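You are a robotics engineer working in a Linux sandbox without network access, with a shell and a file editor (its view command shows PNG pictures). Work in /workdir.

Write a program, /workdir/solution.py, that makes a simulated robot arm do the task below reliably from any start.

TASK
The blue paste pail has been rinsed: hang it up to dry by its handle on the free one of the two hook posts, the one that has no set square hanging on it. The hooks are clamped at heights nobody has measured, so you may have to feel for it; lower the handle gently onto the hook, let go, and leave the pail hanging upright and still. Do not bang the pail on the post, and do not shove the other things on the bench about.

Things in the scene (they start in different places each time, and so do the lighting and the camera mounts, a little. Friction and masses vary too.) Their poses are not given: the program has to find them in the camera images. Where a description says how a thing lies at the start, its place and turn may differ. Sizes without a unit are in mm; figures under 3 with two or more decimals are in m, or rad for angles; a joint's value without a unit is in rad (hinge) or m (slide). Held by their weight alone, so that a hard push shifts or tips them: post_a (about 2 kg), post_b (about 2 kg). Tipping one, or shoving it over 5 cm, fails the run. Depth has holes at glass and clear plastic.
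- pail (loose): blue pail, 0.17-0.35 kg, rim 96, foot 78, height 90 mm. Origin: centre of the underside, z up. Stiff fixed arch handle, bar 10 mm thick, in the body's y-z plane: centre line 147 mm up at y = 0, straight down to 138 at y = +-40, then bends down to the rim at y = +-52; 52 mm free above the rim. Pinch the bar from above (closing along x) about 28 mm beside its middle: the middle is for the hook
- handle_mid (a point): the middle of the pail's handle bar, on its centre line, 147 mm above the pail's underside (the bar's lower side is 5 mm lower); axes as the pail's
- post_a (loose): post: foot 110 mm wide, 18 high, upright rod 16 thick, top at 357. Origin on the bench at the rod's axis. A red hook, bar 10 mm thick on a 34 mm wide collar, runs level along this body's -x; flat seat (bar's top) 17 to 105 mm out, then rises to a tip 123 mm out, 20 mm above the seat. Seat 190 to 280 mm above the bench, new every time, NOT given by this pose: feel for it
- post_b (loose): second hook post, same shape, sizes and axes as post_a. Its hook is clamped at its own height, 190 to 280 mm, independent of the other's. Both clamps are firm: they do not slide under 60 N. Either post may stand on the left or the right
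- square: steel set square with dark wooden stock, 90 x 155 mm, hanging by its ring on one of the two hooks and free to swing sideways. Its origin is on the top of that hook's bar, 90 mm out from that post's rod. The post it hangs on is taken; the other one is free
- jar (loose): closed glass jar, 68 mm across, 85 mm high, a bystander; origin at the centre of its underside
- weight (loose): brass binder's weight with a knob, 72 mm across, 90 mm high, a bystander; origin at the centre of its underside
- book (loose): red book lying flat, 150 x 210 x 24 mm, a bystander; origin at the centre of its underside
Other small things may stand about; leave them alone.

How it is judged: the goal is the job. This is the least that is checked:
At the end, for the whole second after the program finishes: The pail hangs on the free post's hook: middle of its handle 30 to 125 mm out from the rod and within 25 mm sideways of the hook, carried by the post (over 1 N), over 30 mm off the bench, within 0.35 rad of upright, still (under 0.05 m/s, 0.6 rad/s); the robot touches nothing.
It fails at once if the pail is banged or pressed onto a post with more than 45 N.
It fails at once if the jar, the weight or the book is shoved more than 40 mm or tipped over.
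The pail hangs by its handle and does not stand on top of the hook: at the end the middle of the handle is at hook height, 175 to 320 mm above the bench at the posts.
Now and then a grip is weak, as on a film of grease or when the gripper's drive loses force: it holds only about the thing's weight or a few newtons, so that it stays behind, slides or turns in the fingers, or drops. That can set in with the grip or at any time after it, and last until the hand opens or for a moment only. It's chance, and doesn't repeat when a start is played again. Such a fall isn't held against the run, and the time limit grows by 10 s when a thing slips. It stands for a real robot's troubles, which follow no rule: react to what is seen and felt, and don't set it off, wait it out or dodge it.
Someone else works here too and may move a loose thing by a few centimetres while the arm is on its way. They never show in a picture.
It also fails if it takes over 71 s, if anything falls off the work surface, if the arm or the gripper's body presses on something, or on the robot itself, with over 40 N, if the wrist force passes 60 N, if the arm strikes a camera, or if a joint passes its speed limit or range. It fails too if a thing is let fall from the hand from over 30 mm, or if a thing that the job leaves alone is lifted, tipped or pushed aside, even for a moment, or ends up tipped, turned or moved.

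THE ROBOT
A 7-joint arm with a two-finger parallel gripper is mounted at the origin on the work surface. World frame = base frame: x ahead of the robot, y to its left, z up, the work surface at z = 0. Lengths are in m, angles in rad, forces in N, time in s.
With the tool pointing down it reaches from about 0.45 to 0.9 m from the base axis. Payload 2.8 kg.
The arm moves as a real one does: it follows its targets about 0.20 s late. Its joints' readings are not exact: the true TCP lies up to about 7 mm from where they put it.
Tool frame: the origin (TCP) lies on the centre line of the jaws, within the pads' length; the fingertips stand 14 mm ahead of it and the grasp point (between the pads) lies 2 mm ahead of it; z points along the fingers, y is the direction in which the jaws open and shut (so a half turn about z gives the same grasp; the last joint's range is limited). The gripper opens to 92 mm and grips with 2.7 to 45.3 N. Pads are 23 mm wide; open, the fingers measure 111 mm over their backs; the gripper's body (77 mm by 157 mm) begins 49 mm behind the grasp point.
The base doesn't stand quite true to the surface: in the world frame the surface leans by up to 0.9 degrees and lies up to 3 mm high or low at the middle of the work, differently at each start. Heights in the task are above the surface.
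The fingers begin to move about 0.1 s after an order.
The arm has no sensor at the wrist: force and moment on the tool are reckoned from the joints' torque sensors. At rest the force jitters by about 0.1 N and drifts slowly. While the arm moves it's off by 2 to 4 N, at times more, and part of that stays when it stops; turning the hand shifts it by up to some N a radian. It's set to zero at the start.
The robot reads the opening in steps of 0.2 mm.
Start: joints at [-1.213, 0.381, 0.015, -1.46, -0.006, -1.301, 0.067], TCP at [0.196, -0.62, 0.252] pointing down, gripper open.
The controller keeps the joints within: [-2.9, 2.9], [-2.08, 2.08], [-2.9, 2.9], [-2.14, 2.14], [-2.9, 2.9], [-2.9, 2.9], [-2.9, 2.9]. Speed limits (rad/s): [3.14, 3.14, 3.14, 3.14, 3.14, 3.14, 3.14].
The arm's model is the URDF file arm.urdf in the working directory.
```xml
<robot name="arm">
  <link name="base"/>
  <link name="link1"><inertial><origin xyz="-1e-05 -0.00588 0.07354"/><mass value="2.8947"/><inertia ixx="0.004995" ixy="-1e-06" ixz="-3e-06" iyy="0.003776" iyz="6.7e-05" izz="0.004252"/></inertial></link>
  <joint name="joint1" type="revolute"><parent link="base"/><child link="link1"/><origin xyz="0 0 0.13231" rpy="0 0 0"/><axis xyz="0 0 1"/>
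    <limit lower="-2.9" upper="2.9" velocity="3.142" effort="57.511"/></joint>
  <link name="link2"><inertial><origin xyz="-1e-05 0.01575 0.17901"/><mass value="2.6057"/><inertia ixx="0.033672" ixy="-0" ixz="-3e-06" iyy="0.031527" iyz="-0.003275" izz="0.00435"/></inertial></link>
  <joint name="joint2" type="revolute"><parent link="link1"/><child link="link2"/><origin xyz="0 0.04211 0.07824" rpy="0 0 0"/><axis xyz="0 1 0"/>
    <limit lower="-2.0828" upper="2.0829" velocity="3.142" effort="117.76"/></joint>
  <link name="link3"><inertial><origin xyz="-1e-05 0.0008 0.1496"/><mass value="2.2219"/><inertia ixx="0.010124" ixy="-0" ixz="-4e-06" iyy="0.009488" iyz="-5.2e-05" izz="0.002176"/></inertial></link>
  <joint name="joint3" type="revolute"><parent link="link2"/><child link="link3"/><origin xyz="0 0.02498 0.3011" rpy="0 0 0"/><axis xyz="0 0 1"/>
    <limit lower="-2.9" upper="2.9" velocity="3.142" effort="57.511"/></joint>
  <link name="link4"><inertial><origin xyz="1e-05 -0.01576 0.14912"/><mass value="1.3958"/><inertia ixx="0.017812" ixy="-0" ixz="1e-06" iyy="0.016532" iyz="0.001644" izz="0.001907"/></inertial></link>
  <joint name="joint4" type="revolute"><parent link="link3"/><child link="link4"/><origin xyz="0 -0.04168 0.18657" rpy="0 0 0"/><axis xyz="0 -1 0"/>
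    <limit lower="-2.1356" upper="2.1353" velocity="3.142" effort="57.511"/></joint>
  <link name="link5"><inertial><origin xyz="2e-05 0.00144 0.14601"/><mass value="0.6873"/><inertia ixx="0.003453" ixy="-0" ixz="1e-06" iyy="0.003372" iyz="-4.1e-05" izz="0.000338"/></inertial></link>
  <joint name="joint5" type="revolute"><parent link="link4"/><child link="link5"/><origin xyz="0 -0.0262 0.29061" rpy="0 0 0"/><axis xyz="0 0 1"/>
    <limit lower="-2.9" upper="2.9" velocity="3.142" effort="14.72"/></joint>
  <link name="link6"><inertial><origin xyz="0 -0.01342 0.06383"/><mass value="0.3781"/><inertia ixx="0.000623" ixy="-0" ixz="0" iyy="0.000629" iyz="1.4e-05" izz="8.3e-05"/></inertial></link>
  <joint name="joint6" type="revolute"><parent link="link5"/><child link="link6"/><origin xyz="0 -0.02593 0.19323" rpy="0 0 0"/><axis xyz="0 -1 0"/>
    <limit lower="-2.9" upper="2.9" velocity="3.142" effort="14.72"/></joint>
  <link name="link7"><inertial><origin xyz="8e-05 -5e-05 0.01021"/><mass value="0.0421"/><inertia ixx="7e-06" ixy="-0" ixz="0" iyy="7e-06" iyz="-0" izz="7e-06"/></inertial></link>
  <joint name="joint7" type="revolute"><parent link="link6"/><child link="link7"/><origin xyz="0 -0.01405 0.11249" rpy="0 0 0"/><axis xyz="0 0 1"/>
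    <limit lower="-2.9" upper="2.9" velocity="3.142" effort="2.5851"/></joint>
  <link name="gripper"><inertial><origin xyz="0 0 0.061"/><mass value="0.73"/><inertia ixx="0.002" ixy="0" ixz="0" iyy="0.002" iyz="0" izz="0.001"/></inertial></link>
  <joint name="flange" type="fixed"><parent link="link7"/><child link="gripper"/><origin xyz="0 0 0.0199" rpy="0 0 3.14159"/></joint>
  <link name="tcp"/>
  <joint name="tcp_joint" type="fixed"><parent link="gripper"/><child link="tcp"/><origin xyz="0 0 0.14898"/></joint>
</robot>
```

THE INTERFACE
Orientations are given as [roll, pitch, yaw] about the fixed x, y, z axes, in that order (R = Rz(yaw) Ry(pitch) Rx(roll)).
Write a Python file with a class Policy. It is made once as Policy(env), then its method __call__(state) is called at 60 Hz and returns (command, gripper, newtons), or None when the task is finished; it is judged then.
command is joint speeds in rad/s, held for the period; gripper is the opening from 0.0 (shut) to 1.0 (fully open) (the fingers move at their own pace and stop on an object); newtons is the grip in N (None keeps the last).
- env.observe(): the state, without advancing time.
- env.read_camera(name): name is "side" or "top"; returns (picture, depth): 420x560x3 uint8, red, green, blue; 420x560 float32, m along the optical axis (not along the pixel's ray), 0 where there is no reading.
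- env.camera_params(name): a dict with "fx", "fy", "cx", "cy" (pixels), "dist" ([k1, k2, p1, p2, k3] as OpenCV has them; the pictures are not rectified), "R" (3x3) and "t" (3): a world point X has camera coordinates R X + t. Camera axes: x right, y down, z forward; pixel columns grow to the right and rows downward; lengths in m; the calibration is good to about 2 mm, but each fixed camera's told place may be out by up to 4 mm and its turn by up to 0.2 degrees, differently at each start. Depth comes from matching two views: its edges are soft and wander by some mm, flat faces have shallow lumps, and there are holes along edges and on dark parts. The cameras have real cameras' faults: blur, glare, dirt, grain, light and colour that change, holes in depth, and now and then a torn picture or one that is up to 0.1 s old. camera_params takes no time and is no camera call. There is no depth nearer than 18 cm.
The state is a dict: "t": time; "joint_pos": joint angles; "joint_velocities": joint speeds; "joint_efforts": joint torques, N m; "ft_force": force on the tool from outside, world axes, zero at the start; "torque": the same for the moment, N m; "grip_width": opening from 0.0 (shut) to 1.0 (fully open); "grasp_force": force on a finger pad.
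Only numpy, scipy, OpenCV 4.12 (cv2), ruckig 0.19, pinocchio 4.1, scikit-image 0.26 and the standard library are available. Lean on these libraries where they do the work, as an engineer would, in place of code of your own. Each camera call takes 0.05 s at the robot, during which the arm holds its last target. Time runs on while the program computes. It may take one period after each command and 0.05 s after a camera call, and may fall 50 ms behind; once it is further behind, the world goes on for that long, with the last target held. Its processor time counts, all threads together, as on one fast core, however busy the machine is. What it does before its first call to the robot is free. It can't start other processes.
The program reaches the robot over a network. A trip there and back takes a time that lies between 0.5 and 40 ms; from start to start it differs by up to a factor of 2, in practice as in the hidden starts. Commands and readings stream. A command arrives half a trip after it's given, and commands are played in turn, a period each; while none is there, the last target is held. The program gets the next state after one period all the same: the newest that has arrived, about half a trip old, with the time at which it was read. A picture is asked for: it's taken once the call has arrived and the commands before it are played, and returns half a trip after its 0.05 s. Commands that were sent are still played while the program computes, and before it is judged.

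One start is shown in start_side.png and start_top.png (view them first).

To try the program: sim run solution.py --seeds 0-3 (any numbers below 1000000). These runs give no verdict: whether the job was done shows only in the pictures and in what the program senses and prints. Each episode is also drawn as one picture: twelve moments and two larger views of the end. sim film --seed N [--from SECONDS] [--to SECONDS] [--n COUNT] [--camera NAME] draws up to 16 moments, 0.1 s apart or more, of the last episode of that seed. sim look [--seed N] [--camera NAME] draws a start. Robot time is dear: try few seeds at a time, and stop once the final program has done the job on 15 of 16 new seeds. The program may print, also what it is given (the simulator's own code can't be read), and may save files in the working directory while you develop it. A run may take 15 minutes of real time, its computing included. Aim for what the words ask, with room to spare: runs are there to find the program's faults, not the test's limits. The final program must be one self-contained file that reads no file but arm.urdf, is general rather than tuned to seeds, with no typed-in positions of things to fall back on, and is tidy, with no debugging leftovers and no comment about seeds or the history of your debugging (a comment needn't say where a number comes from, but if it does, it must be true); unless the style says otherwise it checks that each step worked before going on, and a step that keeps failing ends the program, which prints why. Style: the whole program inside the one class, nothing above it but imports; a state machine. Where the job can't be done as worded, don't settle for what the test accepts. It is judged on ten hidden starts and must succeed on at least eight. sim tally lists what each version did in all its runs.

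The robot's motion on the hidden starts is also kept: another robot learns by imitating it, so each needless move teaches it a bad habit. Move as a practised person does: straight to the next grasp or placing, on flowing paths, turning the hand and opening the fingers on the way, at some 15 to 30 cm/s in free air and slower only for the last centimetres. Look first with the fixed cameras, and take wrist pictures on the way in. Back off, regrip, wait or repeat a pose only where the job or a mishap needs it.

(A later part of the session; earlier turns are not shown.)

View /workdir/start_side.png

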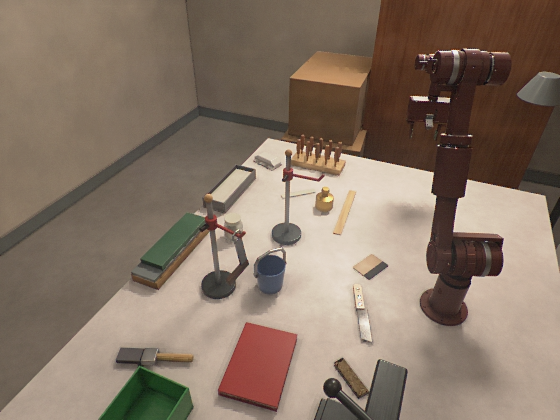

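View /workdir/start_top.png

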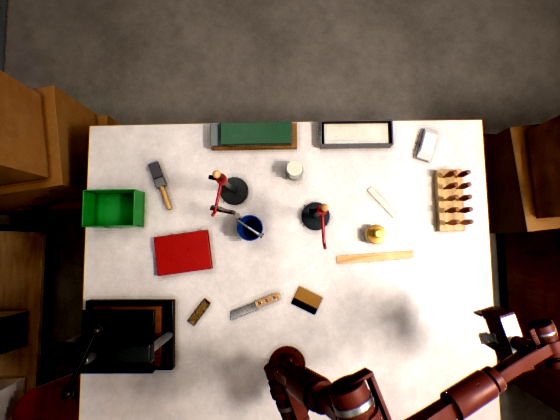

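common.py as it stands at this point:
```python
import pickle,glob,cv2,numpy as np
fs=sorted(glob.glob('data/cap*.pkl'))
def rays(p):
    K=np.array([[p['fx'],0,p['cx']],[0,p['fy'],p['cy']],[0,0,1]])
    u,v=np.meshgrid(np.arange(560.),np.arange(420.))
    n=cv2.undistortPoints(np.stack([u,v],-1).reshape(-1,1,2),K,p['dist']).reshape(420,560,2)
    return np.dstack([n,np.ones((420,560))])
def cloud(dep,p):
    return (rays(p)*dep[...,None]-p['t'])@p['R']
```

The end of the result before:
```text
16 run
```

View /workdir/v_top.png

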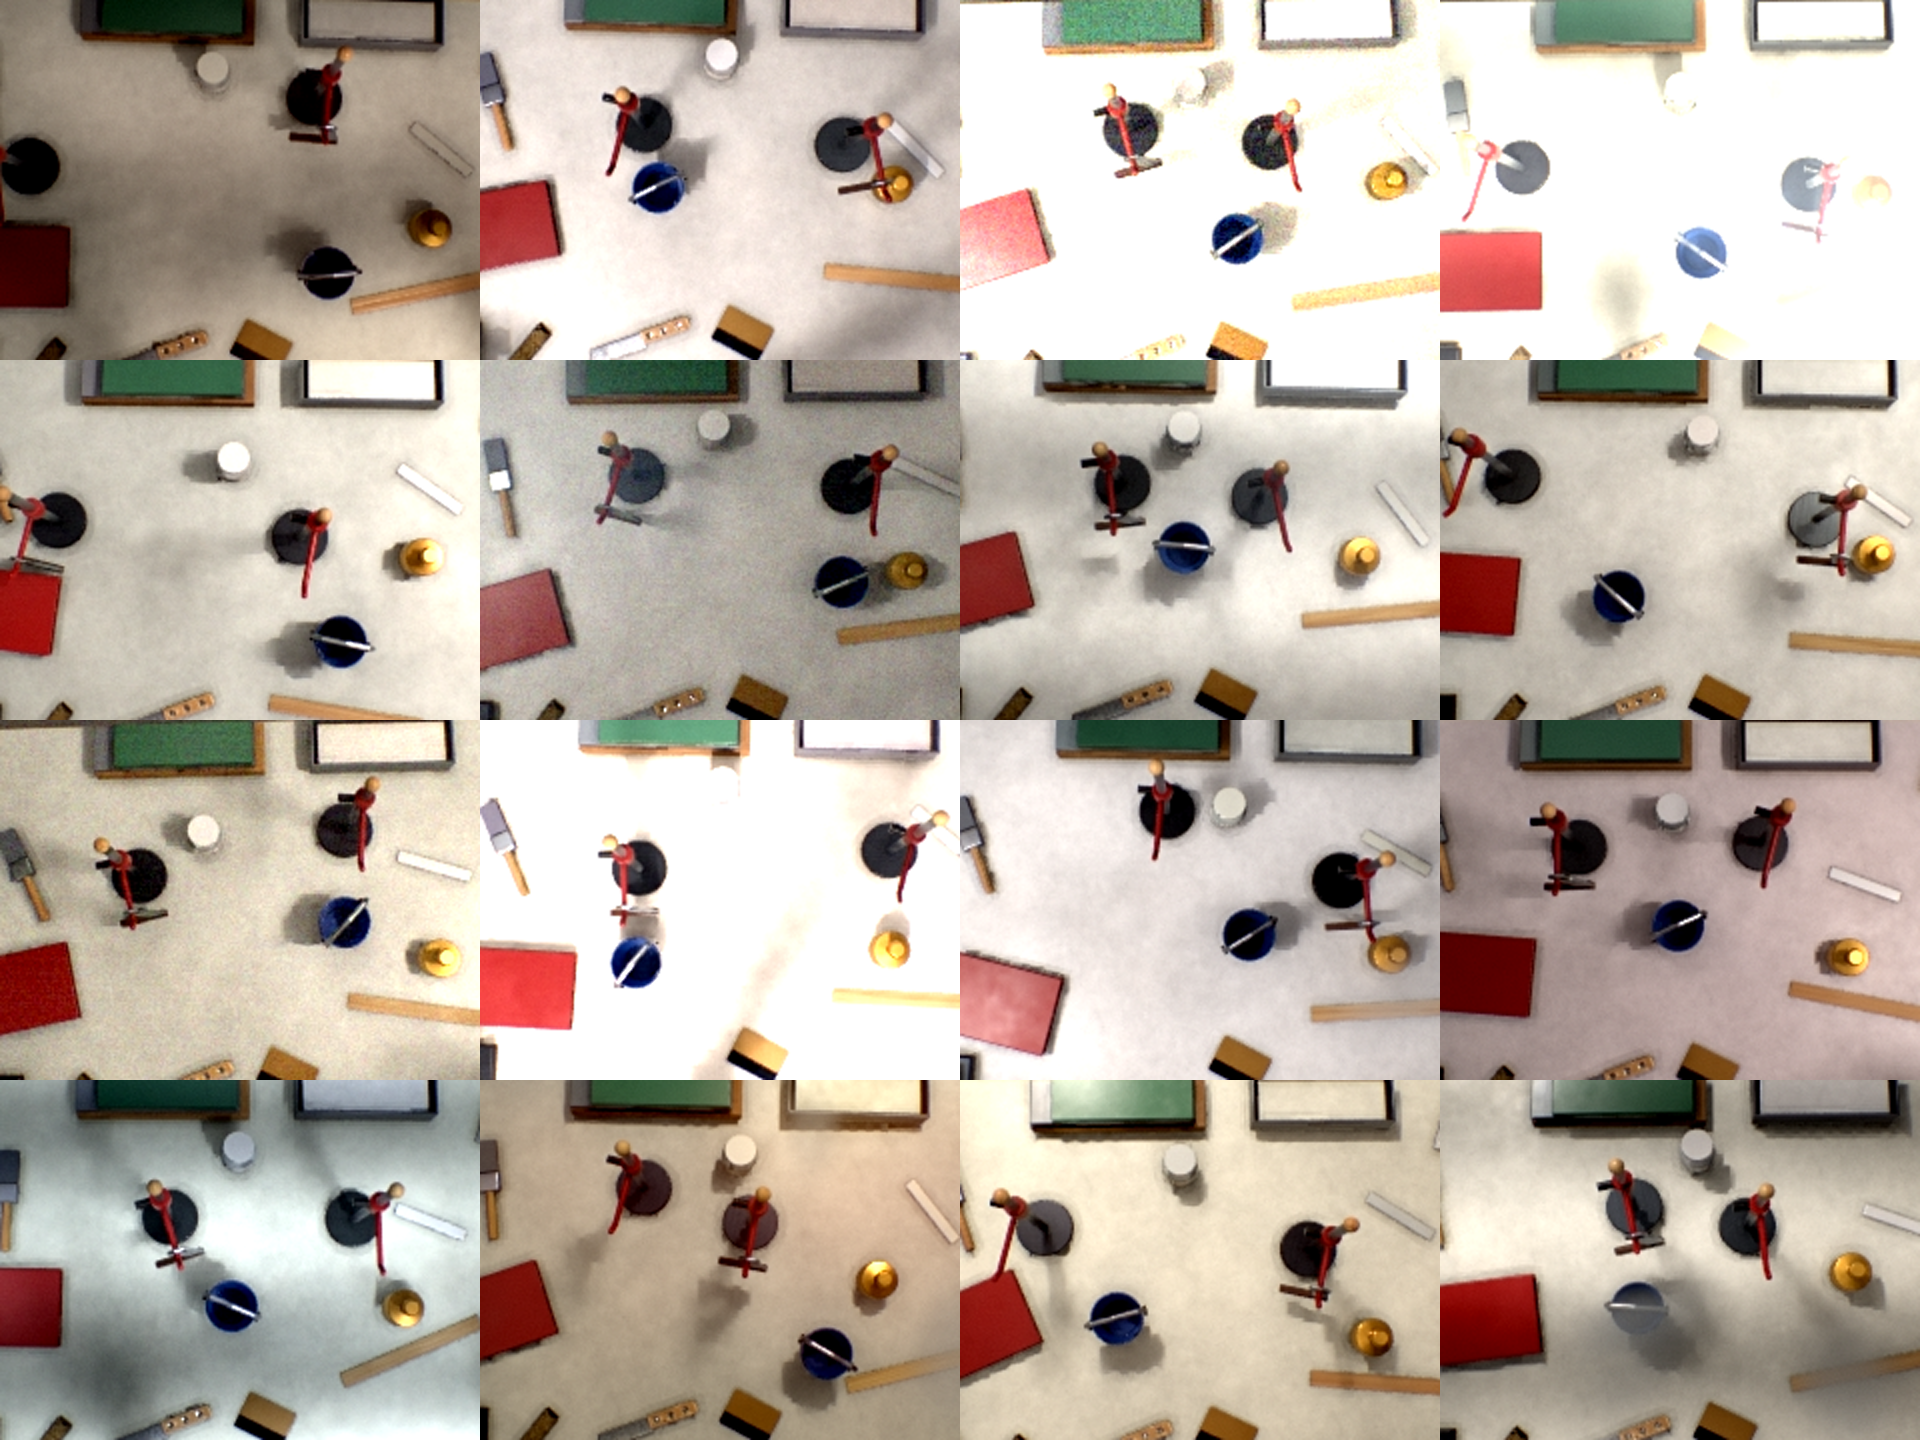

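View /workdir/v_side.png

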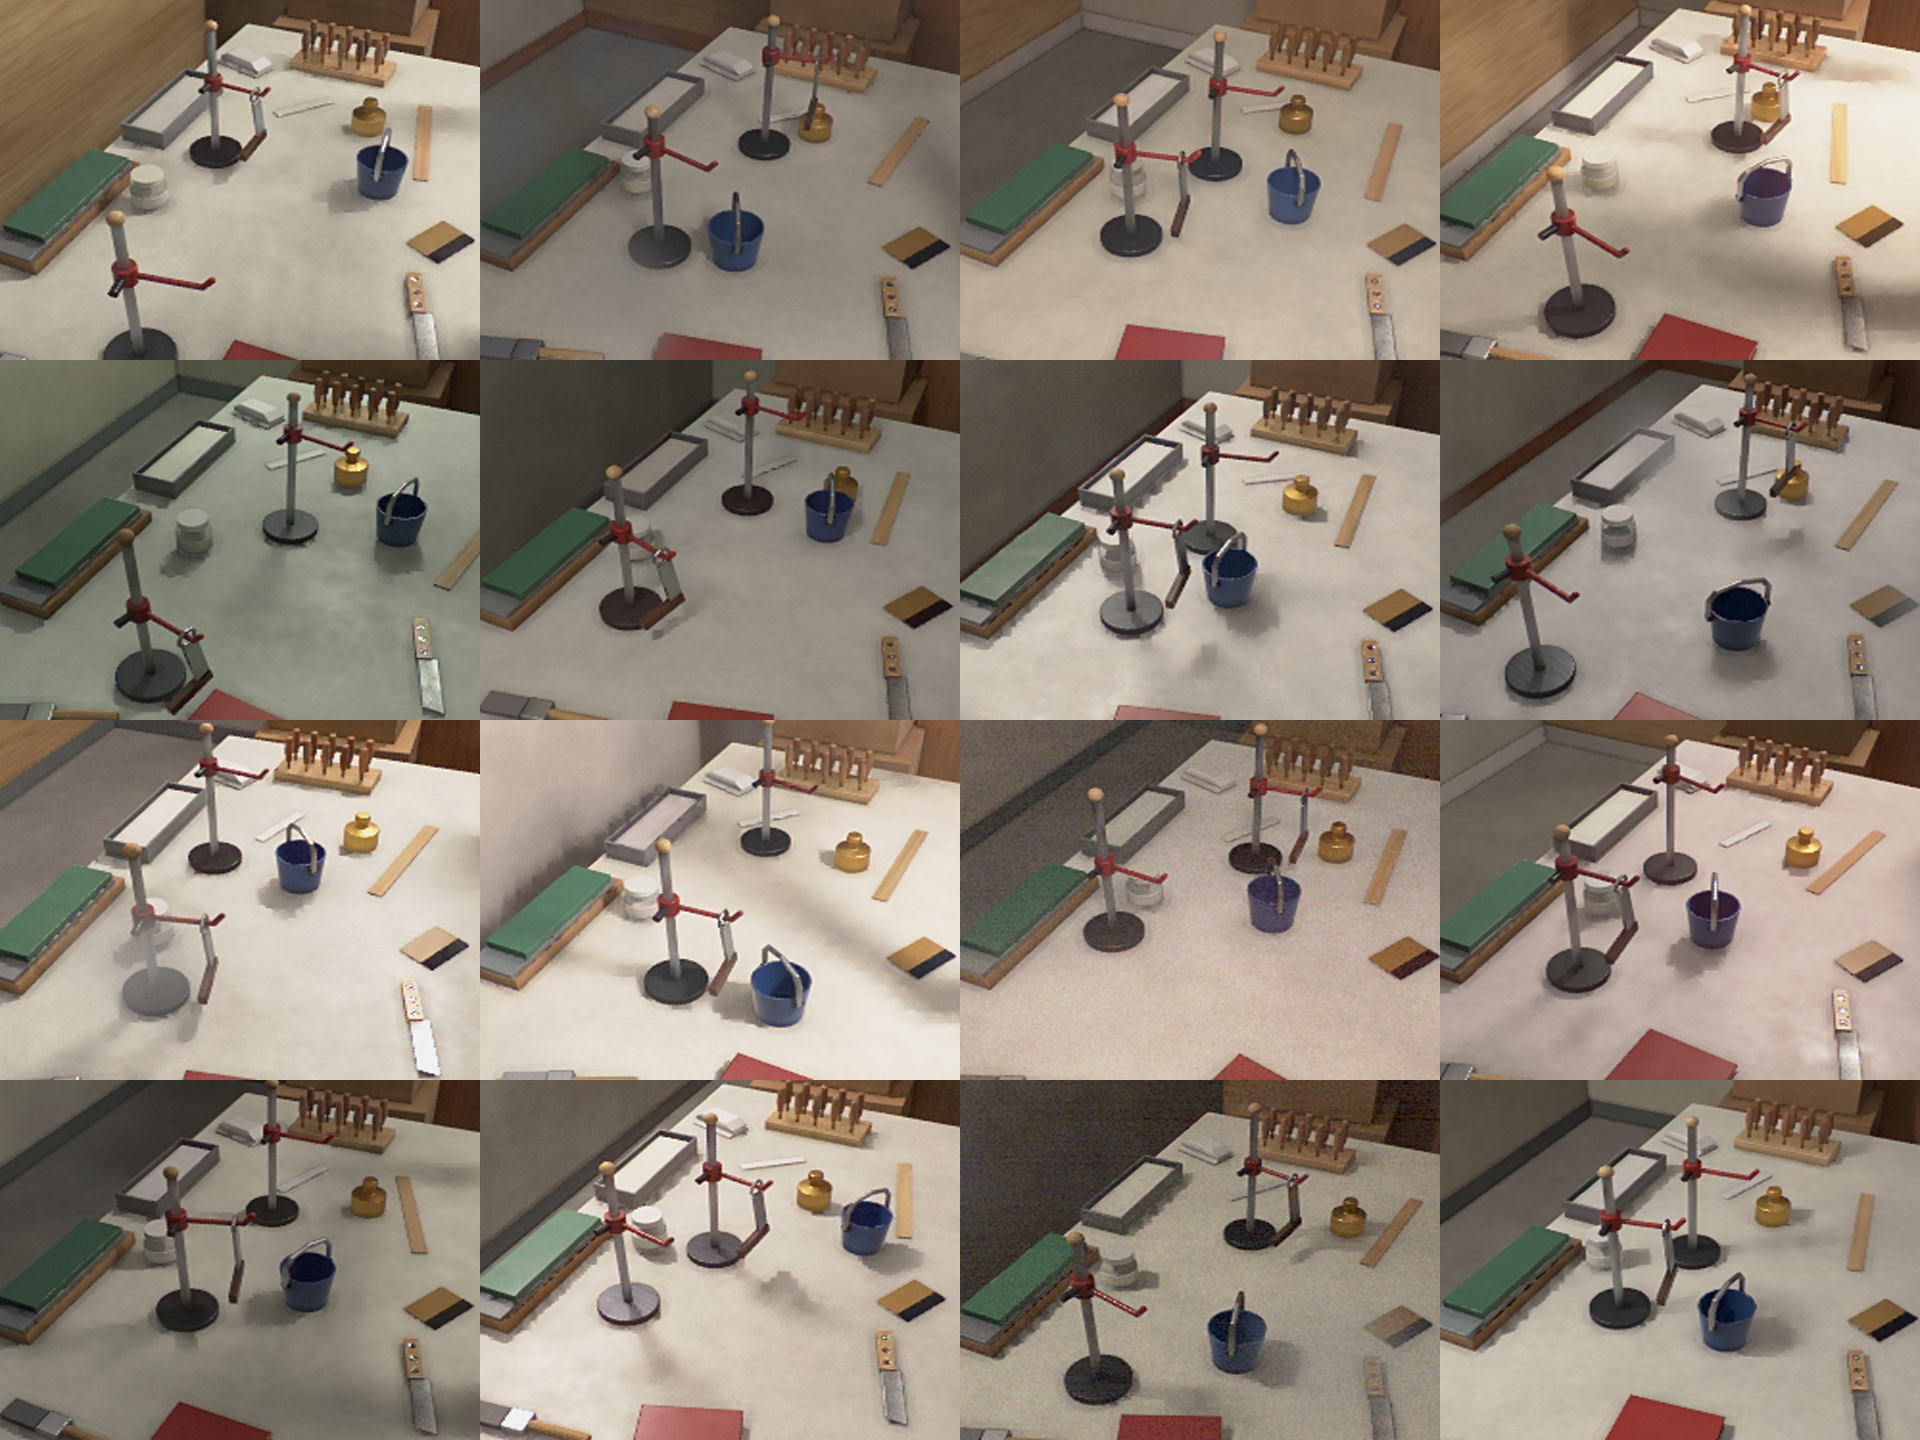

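```bash
cd /workdir; cat > head.txt <<'E'
from types import SimpleNamespace

import cv2
import numpy as np
import pinocchio as pin
from scipy import ndimage
from scipy.interpolate import BSpline


class Policy:
E
cat > percep.txt <<'E'
    # ------------------------------------------------------------------ geometry

    @staticmethod
    def pose(position, yaw=0.0):
        return pin.SE3(pin.rpy.rpyToMatrix(0.0, 0.0, float(yaw)), np.array(position, float))

    @staticmethod
    def place(pose, points):
        return np.asarray(points) @ pose.rotation.T + pose.translation

    @staticmethod
    def local(pose, points):
        return (np.asarray(points) - pose.translation) @ pose.rotation

    @staticmethod
    def unit(vectors):
        return vectors / (np.linalg.norm(vectors, axis=-1, keepdims=True) + 1e-12)

    @staticmethod
    def yaw_of(pose):
        return np.arctan2(pose.rotation[1, 0], pose.rotation[0, 0])

    @staticmethod
    def tilt_of(pose):
        return np.arccos(np.clip(pose.rotation[2, 2], -1, 1))

    # ------------------------------------------------------------------ cameras

    def make_camera(self, name):
        """Calibration, and the ray through every pixel."""
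        p = self.env.camera_params(name)
        matrix = np.array([[p["fx"], 0, p["cx"]], [0, p["fy"], p["cy"]], [0, 0, 1]])
        pixels = np.dstack(np.meshgrid(np.arange(560.0), np.arange(420.0)))
        flat = cv2.undistortPoints(pixels.reshape(-1, 1, 2), matrix, np.array(p["dist"], float))
        rays = np.dstack([flat.reshape(420, 560, 2), np.ones((420, 560))]).astype(np.float32)
        return SimpleNamespace(name=name, matrix=matrix, dist=np.array(p["dist"], float), rays=rays,
                               pose=pin.SE3(np.array(p["R"], float), np.array(p["t"], float)).inverse(),
                               gain=np.ones(3, np.float32))

    def take(self, name):
        picture, depth = self.env.read_camera(name)
        return SimpleNamespace(camera=self.cameras[name], picture=picture, depth=depth)

    def project(self, camera, points):
        """Pixel columns and rows of bench points."""
        p = self.local(camera.pose, points)
        x, y = p[..., 0] / p[..., 2], p[..., 1] / p[..., 2]
        k1, k2, p1, p2, k3 = camera.dist
        r2 = x * x + y * y
        radial = 1 + r2 * (k1 + r2 * (k2 + r2 * k3))
        u = x * radial + 2 * p1 * x * y + p2 * (r2 + 2 * x * x)
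        v = y * radial + 2 * p2 * x * y + p1 * (r2 + 2 * y * y)
        m = camera.matrix
        return (m[0, 0] * u + m[0, 2]).astype(np.float32), (m[1, 1] * v + m[1, 2]).astype(np.float32)

    def colours(self, view, points):
        """White-balanced colour (bench = 1) at a 2-D array of bench points."""
        u, v = self.project(view.camera, points)
        return cv2.remap(view.picture, u, v, cv2.INTER_LINEAR) * view.camera.gain

    def cloud(self, view, box, step=1):
        """Points and colours of the pixels that lie within box = (low corner, high corner)."""
        camera, (low, high) = view.camera, np.array(box, float)
        corners = np.array(np.meshgrid(*zip(low, high))).reshape(3, -1).T
        u, v = self.project(camera, corners)
        window = np.s_[max(int(v.min()), 0):max(int(v.max()) + 2, 1):step,
                       max(int(u.min()), 0):max(int(u.max()) + 2, 1):step]
        points = self.place(camera.pose, (camera.rays[window] * view.depth[window][..., None]).reshape(-1, 3))
        keep = ((points > low) & (points < high)).all(1)
        return points[keep], view.picture[window].reshape(-1, 3)[keep] * camera.gain

    def level_cameras(self, views):
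        """Fit the bench top in each view and make it the plane z = 0 for that camera and for the arm."""
        middle = np.array([0.55, 0.0, 0.0])
        planes = []
        for view in views:
            points, colours = self.cloud(view, ((0.3, -0.45, -0.03), (0.8, 0.45, 0.03)), step=2)
            design = np.c_[(points - middle)[:, :2], np.ones(len(points))]
            flat = np.ones(len(points), bool)
            for _ in range(5):
                plane = np.linalg.lstsq(design[flat], points[flat, 2], rcond=None)[0]
                error = points[:, 2] - design @ plane
                flat = np.abs(error) < 2.5 * error[flat].std()
            planes.append(plane)
            view.camera.gain = (view.camera.gain / np.median(colours[flat], 0)).astype(np.float32)

        def levelling(plane):
            turn = pin.exp3(np.array([-plane[1], plane[0], 0.0]))
            return pin.SE3(turn, middle - turn @ (middle + [0, 0, plane[2]]))

        for view, plane in zip(views, planes):
            view.camera.pose = levelling(plane) * view.camera.pose
        # The cameras' own height error is larger than the bench's, so only part of it is passed on to the arm.
        self.base = levelling(np.mean(planes, 0) * [1, 1, 0.35])

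    # ------------------------------------------------------------------ model fitting

    def bar_outline(self, eye, start, end, radius, count):
        """Points and outward normals on the two visible edges of a round bar."""
        axis = np.linspace(start, end, count)
        normals = self.unit(np.cross(np.subtract(end, start), axis - eye))
        return np.r_[axis + radius * normals, axis - radius * normals], np.r_[normals, -normals]

    def cone_outline(self, eye, bottom, top, count):
        """Outline of a solid cone about z; bottom and top are (radius, height)."""
        angles = np.arange(count) * 2 * np.pi / count
        radial = np.c_[np.cos(angles), np.sin(angles), np.zeros(count)]
        up = np.array([0.0, 0.0, 1.0])
        low, high = radial * bottom[0] + up * bottom[1], radial * top[0] + up * top[1]
        wall = self.unit(radial - up * (top[0] - bottom[0]) / (top[1] - bottom[1]))
        facing = np.sum(wall * (eye - low), 1) > 0
        points = np.where((facing == (eye[2] > top[1]))[:, None], low, high)
        normals = self.unit(np.cross(np.cross(up, radial), points - eye))
        normals *= np.sign(np.sum(normals * (points - up * (top[1] + bottom[1]) / 2), 1))[:, None]
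        for i in np.flatnonzero(facing != np.roll(facing, 1)):
            line = np.linspace(low[i] + low[i - 1], high[i] + high[i - 1], count // 5 + 2)[1:-1] / 2
            points = np.r_[points, line]
            normals = np.r_[normals, np.tile(self.unit(wall[i] + wall[i - 1]), (len(line), 1))]
        return points, normals

    def find_edges(self, view, pose, outline, tint, reach):
        """Search across an outline for the place where `tint` (weights of R, G, B) falls off.

        Returns the outline's points and normals, the edges' offsets along the normals, and their weights.
        """
        points, normals = self.place(pose, outline[0]), outline[1] @ pose.rotation.T
        spacing = 0.001
        offsets = np.arange(-reach - 0.004, reach + 0.0045, spacing)
        profile = self.colours(view, points[:, None] + offsets[:, None] * normals[:, None]) @ np.array(tint)
        fall = -ndimage.gaussian_filter1d(profile, 1.5, axis=1, order=1)[:, 3:-3]
        peak = np.argmax(fall[:, 1:-1], 1) + 1
        before, height, after = (fall[np.arange(len(fall)), peak + k] for k in (-1, 0, 1))
        found = offsets[peak + 3] + spacing * np.clip(
            (before - after) / np.minimum(2 * (before + after - 2 * height), -1e-9), -0.5, 0.5)
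        weight = np.clip(height / max(np.percentile(height, 70), 0.015), 0, 1) ** 2
        weight *= (height >= before) & (height >= after) & ~self.hidden(view, points)
        return points, normals, found, weight

    def hidden(self, view, points):
        """Which points have something well in front of them."""
        u, v = self.project(view.camera, points)
        depth = cv2.remap(view.depth, u[None], v[None], cv2.INTER_NEAREST)[0]
        return (depth > 0) & (depth < self.local(view.camera.pose, points)[:, 2] - 0.06)

    @staticmethod
    def robust_step(jacobian, error, weight, scale, prior, prior_error=0.0):
        """Outlier-resistant least-squares step; `prior` holds each unknown's standard deviation."""
        stiffness = 1 / np.array(prior) ** 2
        step = np.zeros(len(prior))
        for widen in (3, 2, 1, 1):
            w = weight / scale ** 2 / (1 + ((error - jacobian @ step) / (widen * scale)) ** 2) ** 2
            step = np.linalg.solve(jacobian.T @ (jacobian * w[:, None]) + np.diag(stiffness),
                                   jacobian.T @ (w * error) + stiffness * prior_error)
        return step

    @staticmethod
    def vote(points, weights, box, kernel, cell):
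        """Plan-view map of the weighted points, filtered with kernel(distance); and its cell centres."""
        edges = [np.arange(box[0][i], box[1][i] + cell, cell) for i in (0, 1)]
        grid = np.histogram2d(points[:, 0], points[:, 1], edges, weights=weights)[0]
        span = np.arange(-16, 17) * cell
        score = cv2.filter2D(grid, -1, kernel(np.hypot(*np.meshgrid(span, span))), borderType=cv2.BORDER_CONSTANT)
        return score, np.dstack(np.meshgrid(*[e[:-1] + cell / 2 for e in edges], indexing="ij"))

    def on_robot(self, points):
        """Which points may belong to the arm or the hand."""
        pin.forwardKinematics(self.model, self.data, self.state["joint_pos"])
        joints = [self.base.act(self.data.oMi[i].translation) for i in (1, 2, 4, 6, 7)]
        near = self.hand_distance(self.local(self.measured_tcp(), points), self.OPENING) < 0.008
        for a, b, radius in zip(joints, joints[1:], (0.16, 0.15, 0.12, 0.06)):
            along = np.clip((points - a) @ (b - a) / ((b - a) @ (b - a)), 0, 1)
            near |= np.linalg.norm(points - a - along[:, None] * (b - a), axis=1) < radius
        return near

    # ------------------------------------------------------------------ posts

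    def find_rods(self, views, box, count):
        """Plan positions of the tallest thin things: the rods above their hooks."""
        box = ((*box[0][:2], 0.29), (*box[1][:2], 0.37))
        points = np.vstack([self.cloud(view, box)[0] for view in views])
        points = points[~self.on_robot(points)]
        score, cells = self.vote(points, None, box, lambda r: np.exp(-(r / 0.012) ** 2) - 0.15 * (r < 0.05), 0.004)
        rods = []
        for _ in range(count):
            best = np.unravel_index(score.argmax(), score.shape)
            if score[best] > 6:
                rods.append(cells[best])
            score[np.linalg.norm(cells - cells[best], axis=2) < 0.1] = 0
        return rods

    def find_hook(self, views, rod, yaws, seats):
        """The post whose hook, of those given by `yaws` and `seats`, best covers a thin red line."""
        yaw, seat, out = np.meshgrid(yaws, seats, np.linspace(0.025, 0.1, 8), indexing="ij")
        along = np.stack([np.cos(yaw), np.sin(yaw), 0 * yaw], -1).reshape(-1, 8, 3)
        axis = along * out.reshape(-1, 8, 1) + [*rod, 0] + (seat.reshape(-1, 8, 1) - self.BAR) * [0, 0, 1]
        score = 0
        for view in views:
            across = 0.011 * self.unit(np.cross(along[:, 0], axis[:, 4] - view.camera.pose.translation))[:, None]
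            left, middle, right = (self.colours(view, axis + k * across) @ np.array(self.RED) for k in (-1, 0, 1))
            score = score + np.sqrt(np.clip(middle - (left + right) / 2, 0, None)).mean(1)
        best = np.argmax(score)
        return SimpleNamespace(pose=self.pose([*rod, 0], yaw.reshape(-1, 8)[best, 0]), seat=seat.reshape(-1, 8)[best, 0])

    def post_edges(self, view, post, reach):
        """Rows (Jacobian for x, y, yaw and seat height; offset; weight) for the post's edges in one view."""
        eye = self.local(post.pose, view.camera.pose.translation)
        level = post.seat - self.BAR
        bar = self.bar_outline(eye, (0.028, 0, level), (0.1, 0, level), self.BAR, 16)
        ramp = self.bar_outline(eye, (0.109, 0, level + 0.0044), (0.122, 0, level + 0.019), self.BAR, 4)
        collar = self.bar_outline(eye, (0, 0, level - 0.012), (0, 0, level + 0.012), 0.017, 5)
        sight = self.unit(self.BALL_CENTRE - eye)
        across = self.unit(np.cross(sight, [1.0, 0, 0]))
        angles = np.linspace(0, 2 * np.pi, 14, endpoint=False)[:, None]
        ring = np.cos(angles) * across + np.sin(angles) * np.cross(sight, across)
        rows = []
        for outline, tint, clamped in ((bar, self.RED, 1), (ramp, self.RED, 1), (collar, self.RED, 1),
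                                       ((self.BALL_CENTRE + self.BALL * ring, ring), self.TAN, 0),
                                       (self.cone_outline(eye, (0.055, 0), (0.055, 0.018), 28), self.DARK, 0)):
            points, normals, offset, weight = self.find_edges(view, post.pose, outline, tint, reach)
            turn = np.cross(points - post.pose.translation, normals)[:, 2]
            rows.append(np.c_[normals[:, :2], turn, clamped * normals[:, 2], offset, weight])
        return np.vstack(rows)

    def fit_post(self, views, post, prior=(0.01, 0.01, 0.1, 0.01)):
        """Refine a post on its edges; `support` is the share of its outline that was found."""
        for reach in (0.008, 0.005, 0.003):
            rows = np.vstack([self.post_edges(view, post, reach) for view in views])
            step = self.robust_step(rows[:, :4], rows[:, 4], rows[:, 5], 0.0015, prior)
            post = SimpleNamespace(
                pose=self.pose(post.pose.translation + [*step[:2], 0], self.yaw_of(post.pose) + step[2]),
                seat=post.seat + step[3],
                support=np.mean((rows[:, 5] > 0.2) & (np.abs(rows[:, 4] - rows[:, :4] @ step) < 0.002)))
        return post

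    def align_cameras(self, views, posts):
        """Shift the cameras along the bench, by halves, until they agree on where the posts stand."""
        seen = [np.mean([self.fit_post([view], post).pose.translation for post in posts], 0) for view in views]
        for view, position in zip(views, seen):
            view.camera.pose.translation += np.clip(np.mean(seen, 0) - position, -0.008, 0.008)

    def count_square(self, views, post):
        """How many depth points hang below the hook where the set square would be."""
        centre = self.place(post.pose, [0.09, 0, post.seat - 0.06])
        box = (centre - [0.06, 0.06, 0.035], centre + [0.06, 0.06, 0.035])
        p = self.local(post.pose, np.vstack([self.cloud(view, box)[0] for view in views]))
        return np.sum((np.abs(p[:, 0] - 0.09) < 0.015) & (np.abs(p[:, 1]) < 0.04))

    # ------------------------------------------------------------------ pail

    def blueness(self, colours):
        return np.clip((colours @ np.array(self.BLUE)) / (colours.mean(-1) + 0.1) / 0.3, 0, 1)

    def find_pail(self, views, box):
        """The upright pail in `box`, from a vote of its wall and its handle, then refined."""
        box = ((*box[0][:2], 0.03), (*box[1][:2], 0.16))
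        points, colours = map(np.vstack, zip(*[self.cloud(view, box) for view in views]))
        weights = (points[:, 2] < self.RIM[1]) * (0.1 + self.blueness(colours))
        score, cells = self.vote(points, weights, box, lambda r: np.exp(-((r - 0.044) / 0.007) ** 2), 0.004)
        pail = self.pose([*cells[np.unravel_index(score.argmax(), score.shape)], 0])
        pail, support = self.fit_pail(views, pail, (0.02, 0.02, 1e-5, 1e-5, 1e-5))
        return self.fit_handle(views, pail, np.arange(-np.pi / 2, np.pi / 2, 0.03)), support

    def pail_wall(self, view, pail, reach):
        """Depth points on the pail's wall, as find_edges gives them."""
        centre = self.place(pail, [0, 0, 0.045])
        points, colours = self.cloud(view, (centre - 0.08, centre + 0.08))
        p = self.local(pail, points)
        slope = (self.RIM[0] - self.FOOT[0]) / self.RIM[1]
        radius = np.hypot(p[:, 0], p[:, 1]) + 1e-9
        normals = self.unit(np.c_[p[:, :2] / radius[:, None], np.full(len(p), -slope)]) @ pail.rotation.T
        offset = radius - self.FOOT[0] - slope * p[:, 2]
        facing = np.sum(normals * self.unit(view.camera.pose.translation - points), 1)
        keep = (np.abs(offset) < reach + 0.008) & (p[:, 2] > 0.012) & (p[:, 2] < 0.08) & (np.abs(facing) > 0.4)
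        return points[keep], normals[keep], offset[keep], 0.03 * (0.2 + self.blueness(colours[keep]))

    def fit_pail(self, views, pail, prior, pivot=(0, 0, 0), reaches=(0.009, 0.005, 0.003)):
        """Refine the pail's body on its outline and wall.

        `prior` gives the standard deviations of its shift (x, y, z) and of its tilt (x, y) about `pivot`.
        Returns the pose and the share of the outline that was found.
        """
        moved = np.zeros(5)
        for reach in reaches:
            edges, walls = [], []
            for view in views:
                outline = self.cone_outline(self.local(pail, view.camera.pose.translation), self.FOOT, self.RIM, 48)
                edges.append(self.find_edges(view, pail, outline, self.DARK_BLUE, reach))
                walls.append(self.pail_wall(view, pail, reach))
            points, normals, offset, weight = map(np.concatenate, zip(*edges, *walls))
            count = sum(len(e[0]) for e in edges)
            centre = self.place(pail, pivot)
            jacobian = np.c_[normals, np.cross(points - centre, normals)[:, :2]]
            scale = np.where(np.arange(len(offset)) < count, 0.0015, 0.004)
            step = self.robust_step(jacobian, offset, weight * np.where(scale > 0.002, 7, 1), scale, prior, -moved)
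            moved += step
            turn = pin.exp3(np.r_[step[3:], 0])
            pail = pin.SE3(turn, centre + step[:3] - turn @ centre) * pail
        return pail, np.mean(((weight > 0.2) & (np.abs(offset - jacobian @ step) < 0.002))[:count])

    def fit_handle(self, views, pail, turns):
        """Turn the pail about its axis, by one of `turns`, so that the handle lies on the one seen."""
        y = np.r_[np.linspace(-0.04, 0.04, 17), -0.046, 0.046, -0.05, 0.05]
        z = np.interp(np.abs(y), self.ARCH[0], self.ARCH[1])
        along = np.c_[-np.sin(turns), np.cos(turns), 0 * turns]
        axis = self.place(pail, along[:, None] * y[:, None] + z[:, None] * [0, 0, 1])
        centre = self.place(pail, [0, 0, 0.13])
        score = np.zeros(len(turns))
        for view in views:
            eye = view.camera.pose.translation
            across = 0.009 * self.unit(np.cross(along @ pail.rotation.T, centre - eye))[:, None]
            left, middle, right = (self.colours(view, axis + k * across)[..., :2].mean(-1) for k in (-1, 0, 1))
            score += np.sqrt(np.clip(middle - np.maximum(left, right), 0, None)).mean(1)
            points = self.cloud(view, (centre - 0.07, centre + 0.07))[0]
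            points = points[~self.on_robot(points)]
            p = self.local(pail, points)
            p = p[(p[:, 2] > 0.11) & (p[:, 2] < 0.158) & (np.hypot(p[:, 0], p[:, 1]) < 0.062)]
            off_plane = p[:, :1] * np.cos(turns) + p[:, 1:2] * np.sin(turns)
            score += 0.7 * np.exp(-(off_plane / 0.008) ** 2).sum(0) / (len(p) + 20)
        weights = np.clip(score - 0.9 * score.max(), 0, None) + 1e-12
        return pail * self.pose([0, 0, 0], np.angle(weights @ np.exp(2j * turns)) / 2)

    def hand_distance(self, points, opening):
        """Distance from points in the tool frame to the fingers, the gripper's body and the wrist."""
        boxes = (((0, 0, -0.0165), (0.0115, opening / 2 + 0.01, 0.0305)),
                 ((0, 0, -0.1), (0.0385, 0.0785, 0.053)),
                 ((-0.045, 0, -0.07), (0.018, 0.015, 0.015)),
                 ((0, 0, -0.2), (0.025, 0.025, 0.05)))
        distance = np.linalg.norm(points - [0, 0, -0.31], axis=-1) - 0.085
        for centre, half in boxes:
            distance = np.minimum(distance, np.linalg.norm(np.maximum(np.abs(points - centre) - half, 0), axis=-1))
        return distance

    def measured_tcp(self):
        return self.tcp_at(self.state["joint_pos"])

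    def tcp_at(self, joints):
        pin.framesForwardKinematics(self.model, self.data, joints)
        return self.base * self.data.oMf[self.tcp_frame]
E
cat > const0.txt <<'E'
    BAR=.005; BALL=.012; BALL_CENTRE=np.array([0,0,.345]); FOOT=(.039,0.); RIM=(.048,.09)
    ARCH=((0,.04,.052),(.147,.138,.09)); OPENING=.092
    RED=(1,-.7,-.3); TAN=(1,0,-1); DARK=(-.33,-.33,-.33); BLUE=(-.5,-.5,1); DARK_BLUE=(-.7,-.5,.7)
    WORK=((.3,-.5,0),(.9,.5,.4))
    def __init__(self,env):
        self.env=env;self.model=pin.buildModelFromUrdf('arm.urdf');self.data=self.model.createData();self.tcp_frame=self.model.getFrameId('tcp')
        self.cameras={n:self.make_camera(n) for n in ('top','side')}
E
cat head.txt const0.txt percep.txt > p0.py
cat > t0.py <<'E'
import os; os.environ['OMP_NUM_THREADS']='1';os.environ['OPENBLAS_NUM_THREADS']='1'
from common import *
from p0 import *
import time
class Env:
    def __init__(s,d,k=0): s.d=d;s.k=k
    def camera_params(s,n): return s.d[n+'_p']
    def read_camera(s,n): return s.d[n][s.k]
np.set_printoptions(precision=1,suppress=True,linewidth=200)
tiles={'top':[],'side':[]};sq=[];ball=[]
for i,f in enumerate(fs):
    d=pickle.load(open(f,'rb'));p=Policy(Env(d));p.state=d['state']
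    t0=time.time();V=[p.take(n) for n in ('top','side')];p.level_cameras(V)
    rods=p.find_rods(V,p.WORK,2);t1=time.time()
    posts=[p.fit_post(V,p.find_hook(V,r,np.arange(-np.pi,np.pi,.05),np.arange(.18,.29,.004))) for r in rods];t2=time.time()
    c0=V[0].camera.pose.translation.copy()
    p.align_cameras(V,posts);p.align_cameras(V,posts)
    posts=[p.fit_post(V,q) for q in posts];t3=time.time()
    pail,sup=p.find_pail(V,p.WORK);t4=time.time()
    s=f'{i:2d} shift{(V[0].camera.pose.translation-c0)[:2]*1e3} '
    for q in posts:
        a,b=[p.fit_post([v],q) for v in V]
        s+=f'| {q.pose.translation[:2]*1e3} y{np.degrees(p.yaw_of(q.pose))%360:.0f} h{q.seat*1e3:.0f} s{a.support:.2f} {b.support:.2f} d{(a.pose.translation-b.pose.translation)[:2]*1e3} dh{(b.seat-q.seat)*1e3:.1f} sq{p.count_square(V,q)} '
    a,b=[p.fit_pail([v],pail,(.02,.02,1e-5,1e-5,1e-5)) for v in V]
    c=p.fit_pail(V[1:],pail,(.02,.02,.02,.3,.3),(0,0,.14))[0]
    print(s,f'\n      pail {pail.translation[:2]*1e3} y{np.degrees(p.yaw_of(pail)):.0f} s{a[1]:.2f} {b[1]:.2f} d{(a[0].translation-b[0].translation)[:2]*1e3} free: mid{(p.place(c,[0,0,.147])-p.place(pail,[0,0,.147]))*1e3} tilt{np.degrees(c.rotation[:2,2])}',np.diff([t0,t1,t2,t3,t4])*1e3)
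    q=max(posts,key=lambda q:p.count_square(V,q))
    sq.append(p.local(q.pose,np.vstack([p.cloud(v,p.WORK)[0] for v in V]))-[0,0,q.seat])
    for v in V:
        S=6;im=cv2.resize(v.picture[...,::-1],None,fx=S,fy=S,interpolation=cv2.INTER_CUBIC)
        def dr(P,col):
            for u,w in zip(*p.project(v.camera,P)): cv2.circle(im,(int((u+.5)*S),int((w+.5)*S)),1,col,-1)
        of=p.find_edges
        def fe(*a):
            r=of(*a);dr(r[0],(0,255,0));return r
        p.find_edges=fe
        for q in posts:p.post_edges(v,q,.003)
        p.fit_pail([v],pail,(1e-5,)*5,reaches=(.003,));p.find_edges=of
        y=np.linspace(-.052,.052,27);dr(p.place(pail,np.c_[0*y,y,np.interp(abs(y),*p.ARCH)]),(0,0,255))
        def crop(X,w,h):
            u,vv=p.project(v.camera,np.array(X));u,vv=int(u*S),int(vv*S);return im[vv-h:vv+h,u-w:u+w]
        tiles[v.camera.name].append((crop(p.place(pail,[0,0,.075]),150,180),crop(p.place(posts[0].pose,[.04,0,.2]),220,380)))
cv2.imwrite('v_top.png',np.vstack([np.hstack([t[0] for t in tiles['top'][k:k+6]]) for k in range(0,24,6)]))
cv2.imwrite('v_side.png',np.vstack([np.hstack([t[0] for t in tiles['side'][k:k+6]]) for k in range(0,24,6)]))
cv2.imwrite('v.png',np.vstack([np.hstack([t[1] for t in tiles[n][:4]]) for n in tiles]))
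P=np.vstack(sq);P=P[(abs(P[:,0]-.06)<.1)&(abs(P[:,1])<.1)&(P[:,2]>-.2)&(P[:,2]<.05)]
im=np.zeros((760,1200),np.uint8);im[::60]=60;im[:,::60]=60
im[(180-P[:,2]*2999).astype(int)%760,(120+P[:,0]*2999).astype(int)]=255;P=P[abs(P[:,0]-.09)<.015];im[(180-P[:,2]*2999).astype(int)%760,(900+P[:,1]*2999).astype(int)]=255
cv2.imwrite('v_sq.png',im)
E
python t0.py
```

```text
 0 shift[-1.7  2.9] | [569.7 277.4] y167 h220 s0.76 0.64 d[ 1.8 -2.8] dh2.6 sq132 | [ 649.3 -164.5] y182 h201 s0.83 0.70 d[-1.9  3.1] dh-1.1 sq11  
      pail [474.9 -69.1] y21 s0.67 0.58 d[-0.1 -0.7] free: mid[-3.4  6.5 -2.7] tilt[-2.2  3.8] [29.4 52.4 72.7 20.7]
 1 shift[2.3 2.1] | [693.1 133.1] y165 h249 s0.80 0.90 d[ 0.  -0.2] dh0.6 sq5 | [ 713.9 -148. ] y164 h243 s0.82 0.74 d[-0.4  0.4] dh0.8 sq86  
      pail [469.1 -39.9] y-8 s0.85 0.62 d[ 3.1 -0.3] free: mid[-3.2 -0.1  2.3] tilt[-0.3 -0.4] [18.2 47.9 71.8 21.1]
 2 shift[-3.4  2.6] | [675.6 215.4] y162 h277 s0.74 0.79 d[ 0.1 -0.2] dh2.0 sq12 | [719.8 -81.5] y187 h266 s0.81 0.74 d[-0.8  0.3] dh-0.8 sq70  
      pail [474.1 114.9] y11 s0.58 0.83 d[0.9 0.6] free: mid[-4.2  6.9 -0.4] tilt[-2.   4.4] [19.9 50.2 76.3 22. ]
 3 shift[-0.  -1.9] | [592.1 304. ] y176 h251 s0.84 0.62 d[0.8 0. ] dh-1.1 sq99 | [ 571.7 -214.8] y195 h191 s0.86 0.70 d[-0.9 -0. ] dh-0.2 sq3  
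      pail [510.6 -17.1] y4 s0.60 0.50 d[ 0.3 -3.8] free: mid[-3.6 12.1 -1.3] tilt[-1.9  6.4] [18.7 49.8 73.7 21.4]
 4 shift[0.6 2.1] | [648.6 299.9] y176 h201 s0.86 0.85 d[-0.5  1. ] dh1.9 sq7 | [ 693.9 -115.6] y174 h194 s0.78 0.75 d[ 0.6 -1.3] dh1.5 sq77  
      pail [ 450.2 -137. ] y44 s0.90 0.52 d[ 0.5 -4.4] free: mid[-2.3 10.5  0.6] tilt[-1.4  4.3] [19.1 49.9 76.2 20.9]
 5 shift[1.4 2.6] | [704.4 185.2] y165 h242 s0.87 0.82 d[0.7 2. ] dh-0.7 sq20 | [ 673.2 -310.2] y169 h272 s0.84 0.65 d[-0.5 -2.4] dh3.3 sq70  
      pail [545.  -21.3] y47 s0.90 0.58 d[0.8 0.5] free: mid[-1.8  8.1  0.1] tilt[-0.4  4.8] [18.5 49.2 72.6 24.8]
 6 shift[0.6 2.8] | [589.7 340.2] y191 h221 s0.70 0.65 d[0.4 1.9] dh-1.4 sq96 | [628.6 -90.6] y170 h233 s0.86 0.70 d[-0.4 -1.9] dh0.9 sq10  
      pail [ 479.7 -145. ] y-14 s0.85 0.68 d[-1.7  0.7] free: mid[ 1.1  8.1 -2.1] tilt[-0.5  5.4] [18.8 48.2 73.  28.4]
 7 shift[ 1.2 -0.5] | [662.2 207.4] y163 h249 s0.76 0.75 d[ 1.  -0.3] dh0.8 sq152 | [ 668.1 -231.9] y171 h280 s0.79 0.72 d[-1.   0.4] dh0.0 sq9  
      pail [416.6 -91.3] y16 s0.81 0.73 d[-0.1  0.1] free: mid[-3.5 12.9 -3.6] tilt[-2.1  7.7] [25.9 56.6 81.3 19.7]
 8 shift[-2.4 -1.1] | [577.2 375.9] y189 h225 s0.92 0.77 d[ 2.1 -3.7] dh2.7 sq7 | [ 728.1 -174.8] y176 h211 s0.87 0.64 d[-2.2  3.8] dh-1.0 sq66  
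      pail [ 390.1 -192.3] y8 s0.55 0.59 d[-1.1 -3.6] free: mid[-3.9 15.  -4.4] tilt[-2.8  8. ] [ 19.1  47.4 108.   23.5]
 9 shift[0.2 2.4] | [644.1 128.5] y167 h275 s0.80 0.84 d[ 1.8 -2.6] dh3.5 sq17 | [ 616.3 -265.3] y191 h265 s0.75 0.71 d[-1.6  2.3] dh-2.2 sq9  
      pail [518.   90.9] y28 s0.77 0.74 d[ 2.  -1.3] free: mid[-2.9  8.7 -1.4] tilt[-1.2  4.6] [ 28.2  84.5 115.6  24.2]
10 shift[-0.2  0.3] | [678.  121.2] y195 h234 s0.78 0.87 d[ 0.2 -0.4] dh-0.4 sq68 | [ 646.7 -153.4] y189 h231 s0.84 0.85 d[-0.3  0.6] dh-1.3 sq12  
      pail [455.4 -78. ] y34 s0.46 0.83 d[-0.2 -2.9] free: mid[-3.3 11.2 -0.5] tilt[-2.1  6.3] [ 20.8  76.8 113.   33.4]
11 shift[1.  2.8] | [595.6 320.4] y163 h241 s0.66 0.71 d[0.9 1.8] dh-0.7 sq0 | [ 558.5 -248.7] y166 h219 s0.53 0.58 d[-0.1 -2.1] dh1.3 sq81  
      pail [427.9 -31. ] y-36 s0.54 0.52 d[-2.2 -4.2] free: mid[ 0.2  0.  -0.7] tilt[-0.5 -0.3] [ 27.3  89.2 116.3  20.6]
12 shift[-0.8  3.9] | [600.2 336.8] y167 h192 s0.80 0.72 d[ 1.9 -0.2] dh6.5 sq124 | [ 572.2 -133. ] y169 h267 s0.81 0.68 d[-1.7 -0.3] dh1.2 sq2  
      pail [ 376.5 -198.1] y-12 s0.53 0.48 d[-4.9  3.6] free: mid[-1.3  8.1 -5.9] tilt[-2.   6.6] [18.4 50.1 73.6 21.8]
13 shift[-2.7  0.5] | [685.9 154.8] y163 h217 s0.87 0.75 d[ 1.1 -1.9] dh3.8 sq129 | [ 660.4 -264. ] y172 h278 s0.80 0.75 d[-0.8  1.5] dh1.4 sq11  
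      pail [ 471.5 -231.6] y22 s0.86 0.76 d[ 0.8 -1.3] free: mid[-3.9 10.6 -1.7] tilt[-2.3  5.7] [19.3 48.9 72.5 21.1]
14 shift[ 2.1 -0.5] | [650.6 132.5] y188 h258 s0.80 0.76 d[-0.3  1.9] dh-2.0 sq71 | [ 629.8 -134.6] y193 h242 s0.83 0.54 d[ 0.3 -1.9] dh0.8 sq13  
      pail [522.8   9. ] y-4 s0.79 0.56 d[-1.1  1.1] free: mid[-2.3  7.9 -1.1] tilt[-1.5  4.5] [19.3 49.4 81.8 21.5]
15 shift[-1.1  0.1] | [673.9 338.6] y164 h277 s0.82 0.87 d[ 0.2 -0.6] dh6.3 sq9 | [ 596.7 -259.8] y176 h260 s0.78 0.54 d[-0.  1.] dh0.9 sq73  
      pail [439.5 115.9] y-40 s0.67 0.45 d[-1.6 -2.4] free: mid[ 2.2 -2.4  5.5] tilt[ 1.4 -2.1] [18.7 49.1 72.1 21.4]
16 shift[ 4.  -0.4] | [634.4 198.9] y192 h207 s0.84 0.79 d[ 1.2 -1.4] dh0.6 sq80 | [ 717.9 -209.5] y175 h263 s0.89 0.75 d[-1.1  1.5] dh0.0 sq2  
      pail [ 528.6 -190.4] y46 s0.67 0.61 d[ 2.  -0.6] free: mid[-4.7  6.1 -1.4] tilt[-2.4  3.7] [21.7 49.9 80.2 23. ]
17 shift[-1.3  2.5] | [600.2 167.8] y183 h213 s0.77 0.64 d[ 1.7 -3.7] dh4.2 sq90 | [ 647.4 -325.6] y165 h202 s0.89 0.71 d[-1.9  4.1] dh-1.2 sq0  
      pail [416.1 158.9] y54 s0.61 0.44 d[ 1.9 -0.2] free: mid[-3.8  2.9 -5.4] tilt[-2.2  1.9] [24.8 75.2 73.1 21.7]
18 shift[ 3.  -2.1] | [726.7  74. ] y176 h194 s0.87 0.86 d[-1.1  1.2] dh-0.5 sq5 | [ 595.6 -265.1] y183 h216 s0.81 0.70 d[ 1.2 -1.2] dh-0.3 sq28  
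      pail [486.5 -85.1] y33 s0.67 0.94 d[1.3 0.8] free: mid[-3.3  8.5 -0.4] tilt[-1.6  4.6] [19.9 52.5 84.8 25.5]
19 shift[ 0.3 -0.4] | [679.3 178.2] y181 h272 s0.80 0.75 d[ 0.9 -0.7] dh3.1 sq90 | [ 688.7 -180.8] y165 h272 s0.89 0.76 d[-0.8  0.5] dh1.0 sq4  
      pail [521.3 -17.3] y24 s0.85 0.61 d[-1.2 -0.5] free: mid[-3.6  9.4 -3.1] tilt[-2.6  6. ] [26.2 71.5 90.6 22.4]
20 shift[1.7 1.9] | [636.6 104.5] y197 h249 s0.80 0.72 d[ 1.  -0.9] dh-2.5 sq64 | [ 634.  -255.5] y181 h233 s0.83 0.75 d[-0.5 -0.6] dh-1.5 sq7  
      pail [462.9 -14.1] y-24 s0.90 0.70 d[-1.3 -0. ] free: mid[-1.8 -0.2  0.5] tilt[-1.7 -0.3] [19.1 49.7 72.8 21.7]
21 shift[-0.8  1.2] | [687.  138.6] y166 h234 s0.86 0.76 d[0.  1.3] dh0.0 sq2 | [621.1 -73. ] y170 h228 s0.86 0.70 d[ 0.2 -1.5] dh2.5 sq79  
      pail [ 371.9 -214.1] y-32 s0.89 0.71 d[-2.8  0.5] free: mid[ 6.2 -4.1 -0. ] tilt[ 2.9 -2. ] [18.9 50.6 74.3 21.6]
22 shift[-3.9 -2.8] | [644.  268.2] y165 h249 s0.79 0.82 d[ 2.5 -2.2] dh2.8 sq5 | [ 593.8 -245. ] y167 h208 s0.84 0.63 d[-2.8  2.6] dh-0.3 sq74  
      pail [465. 123.] y13 s0.79 0.58 d[-0.1 -0.5] free: mid[-3.3  5.8 -4.3] tilt[-2.8  4.2] [19.2 50.4 75.  22.1]
23 shift[-1.7  4. ] | [665.7  92.5] y191 h246 s0.79 0.74 d[1.  0.5] dh0.7 sq75 | [ 627. -124.] y185 h241 s0.84 0.75 d[-1.1 -0.6] dh-0.2 sq0  
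      pail [467.9  81.4] y-7 s0.62 0.61 d[-0.5  1.1] free: mid[-2.8  6.5 -0.6] tilt[-2.1  4.5] [19.  51.  76.2 22.1]
```

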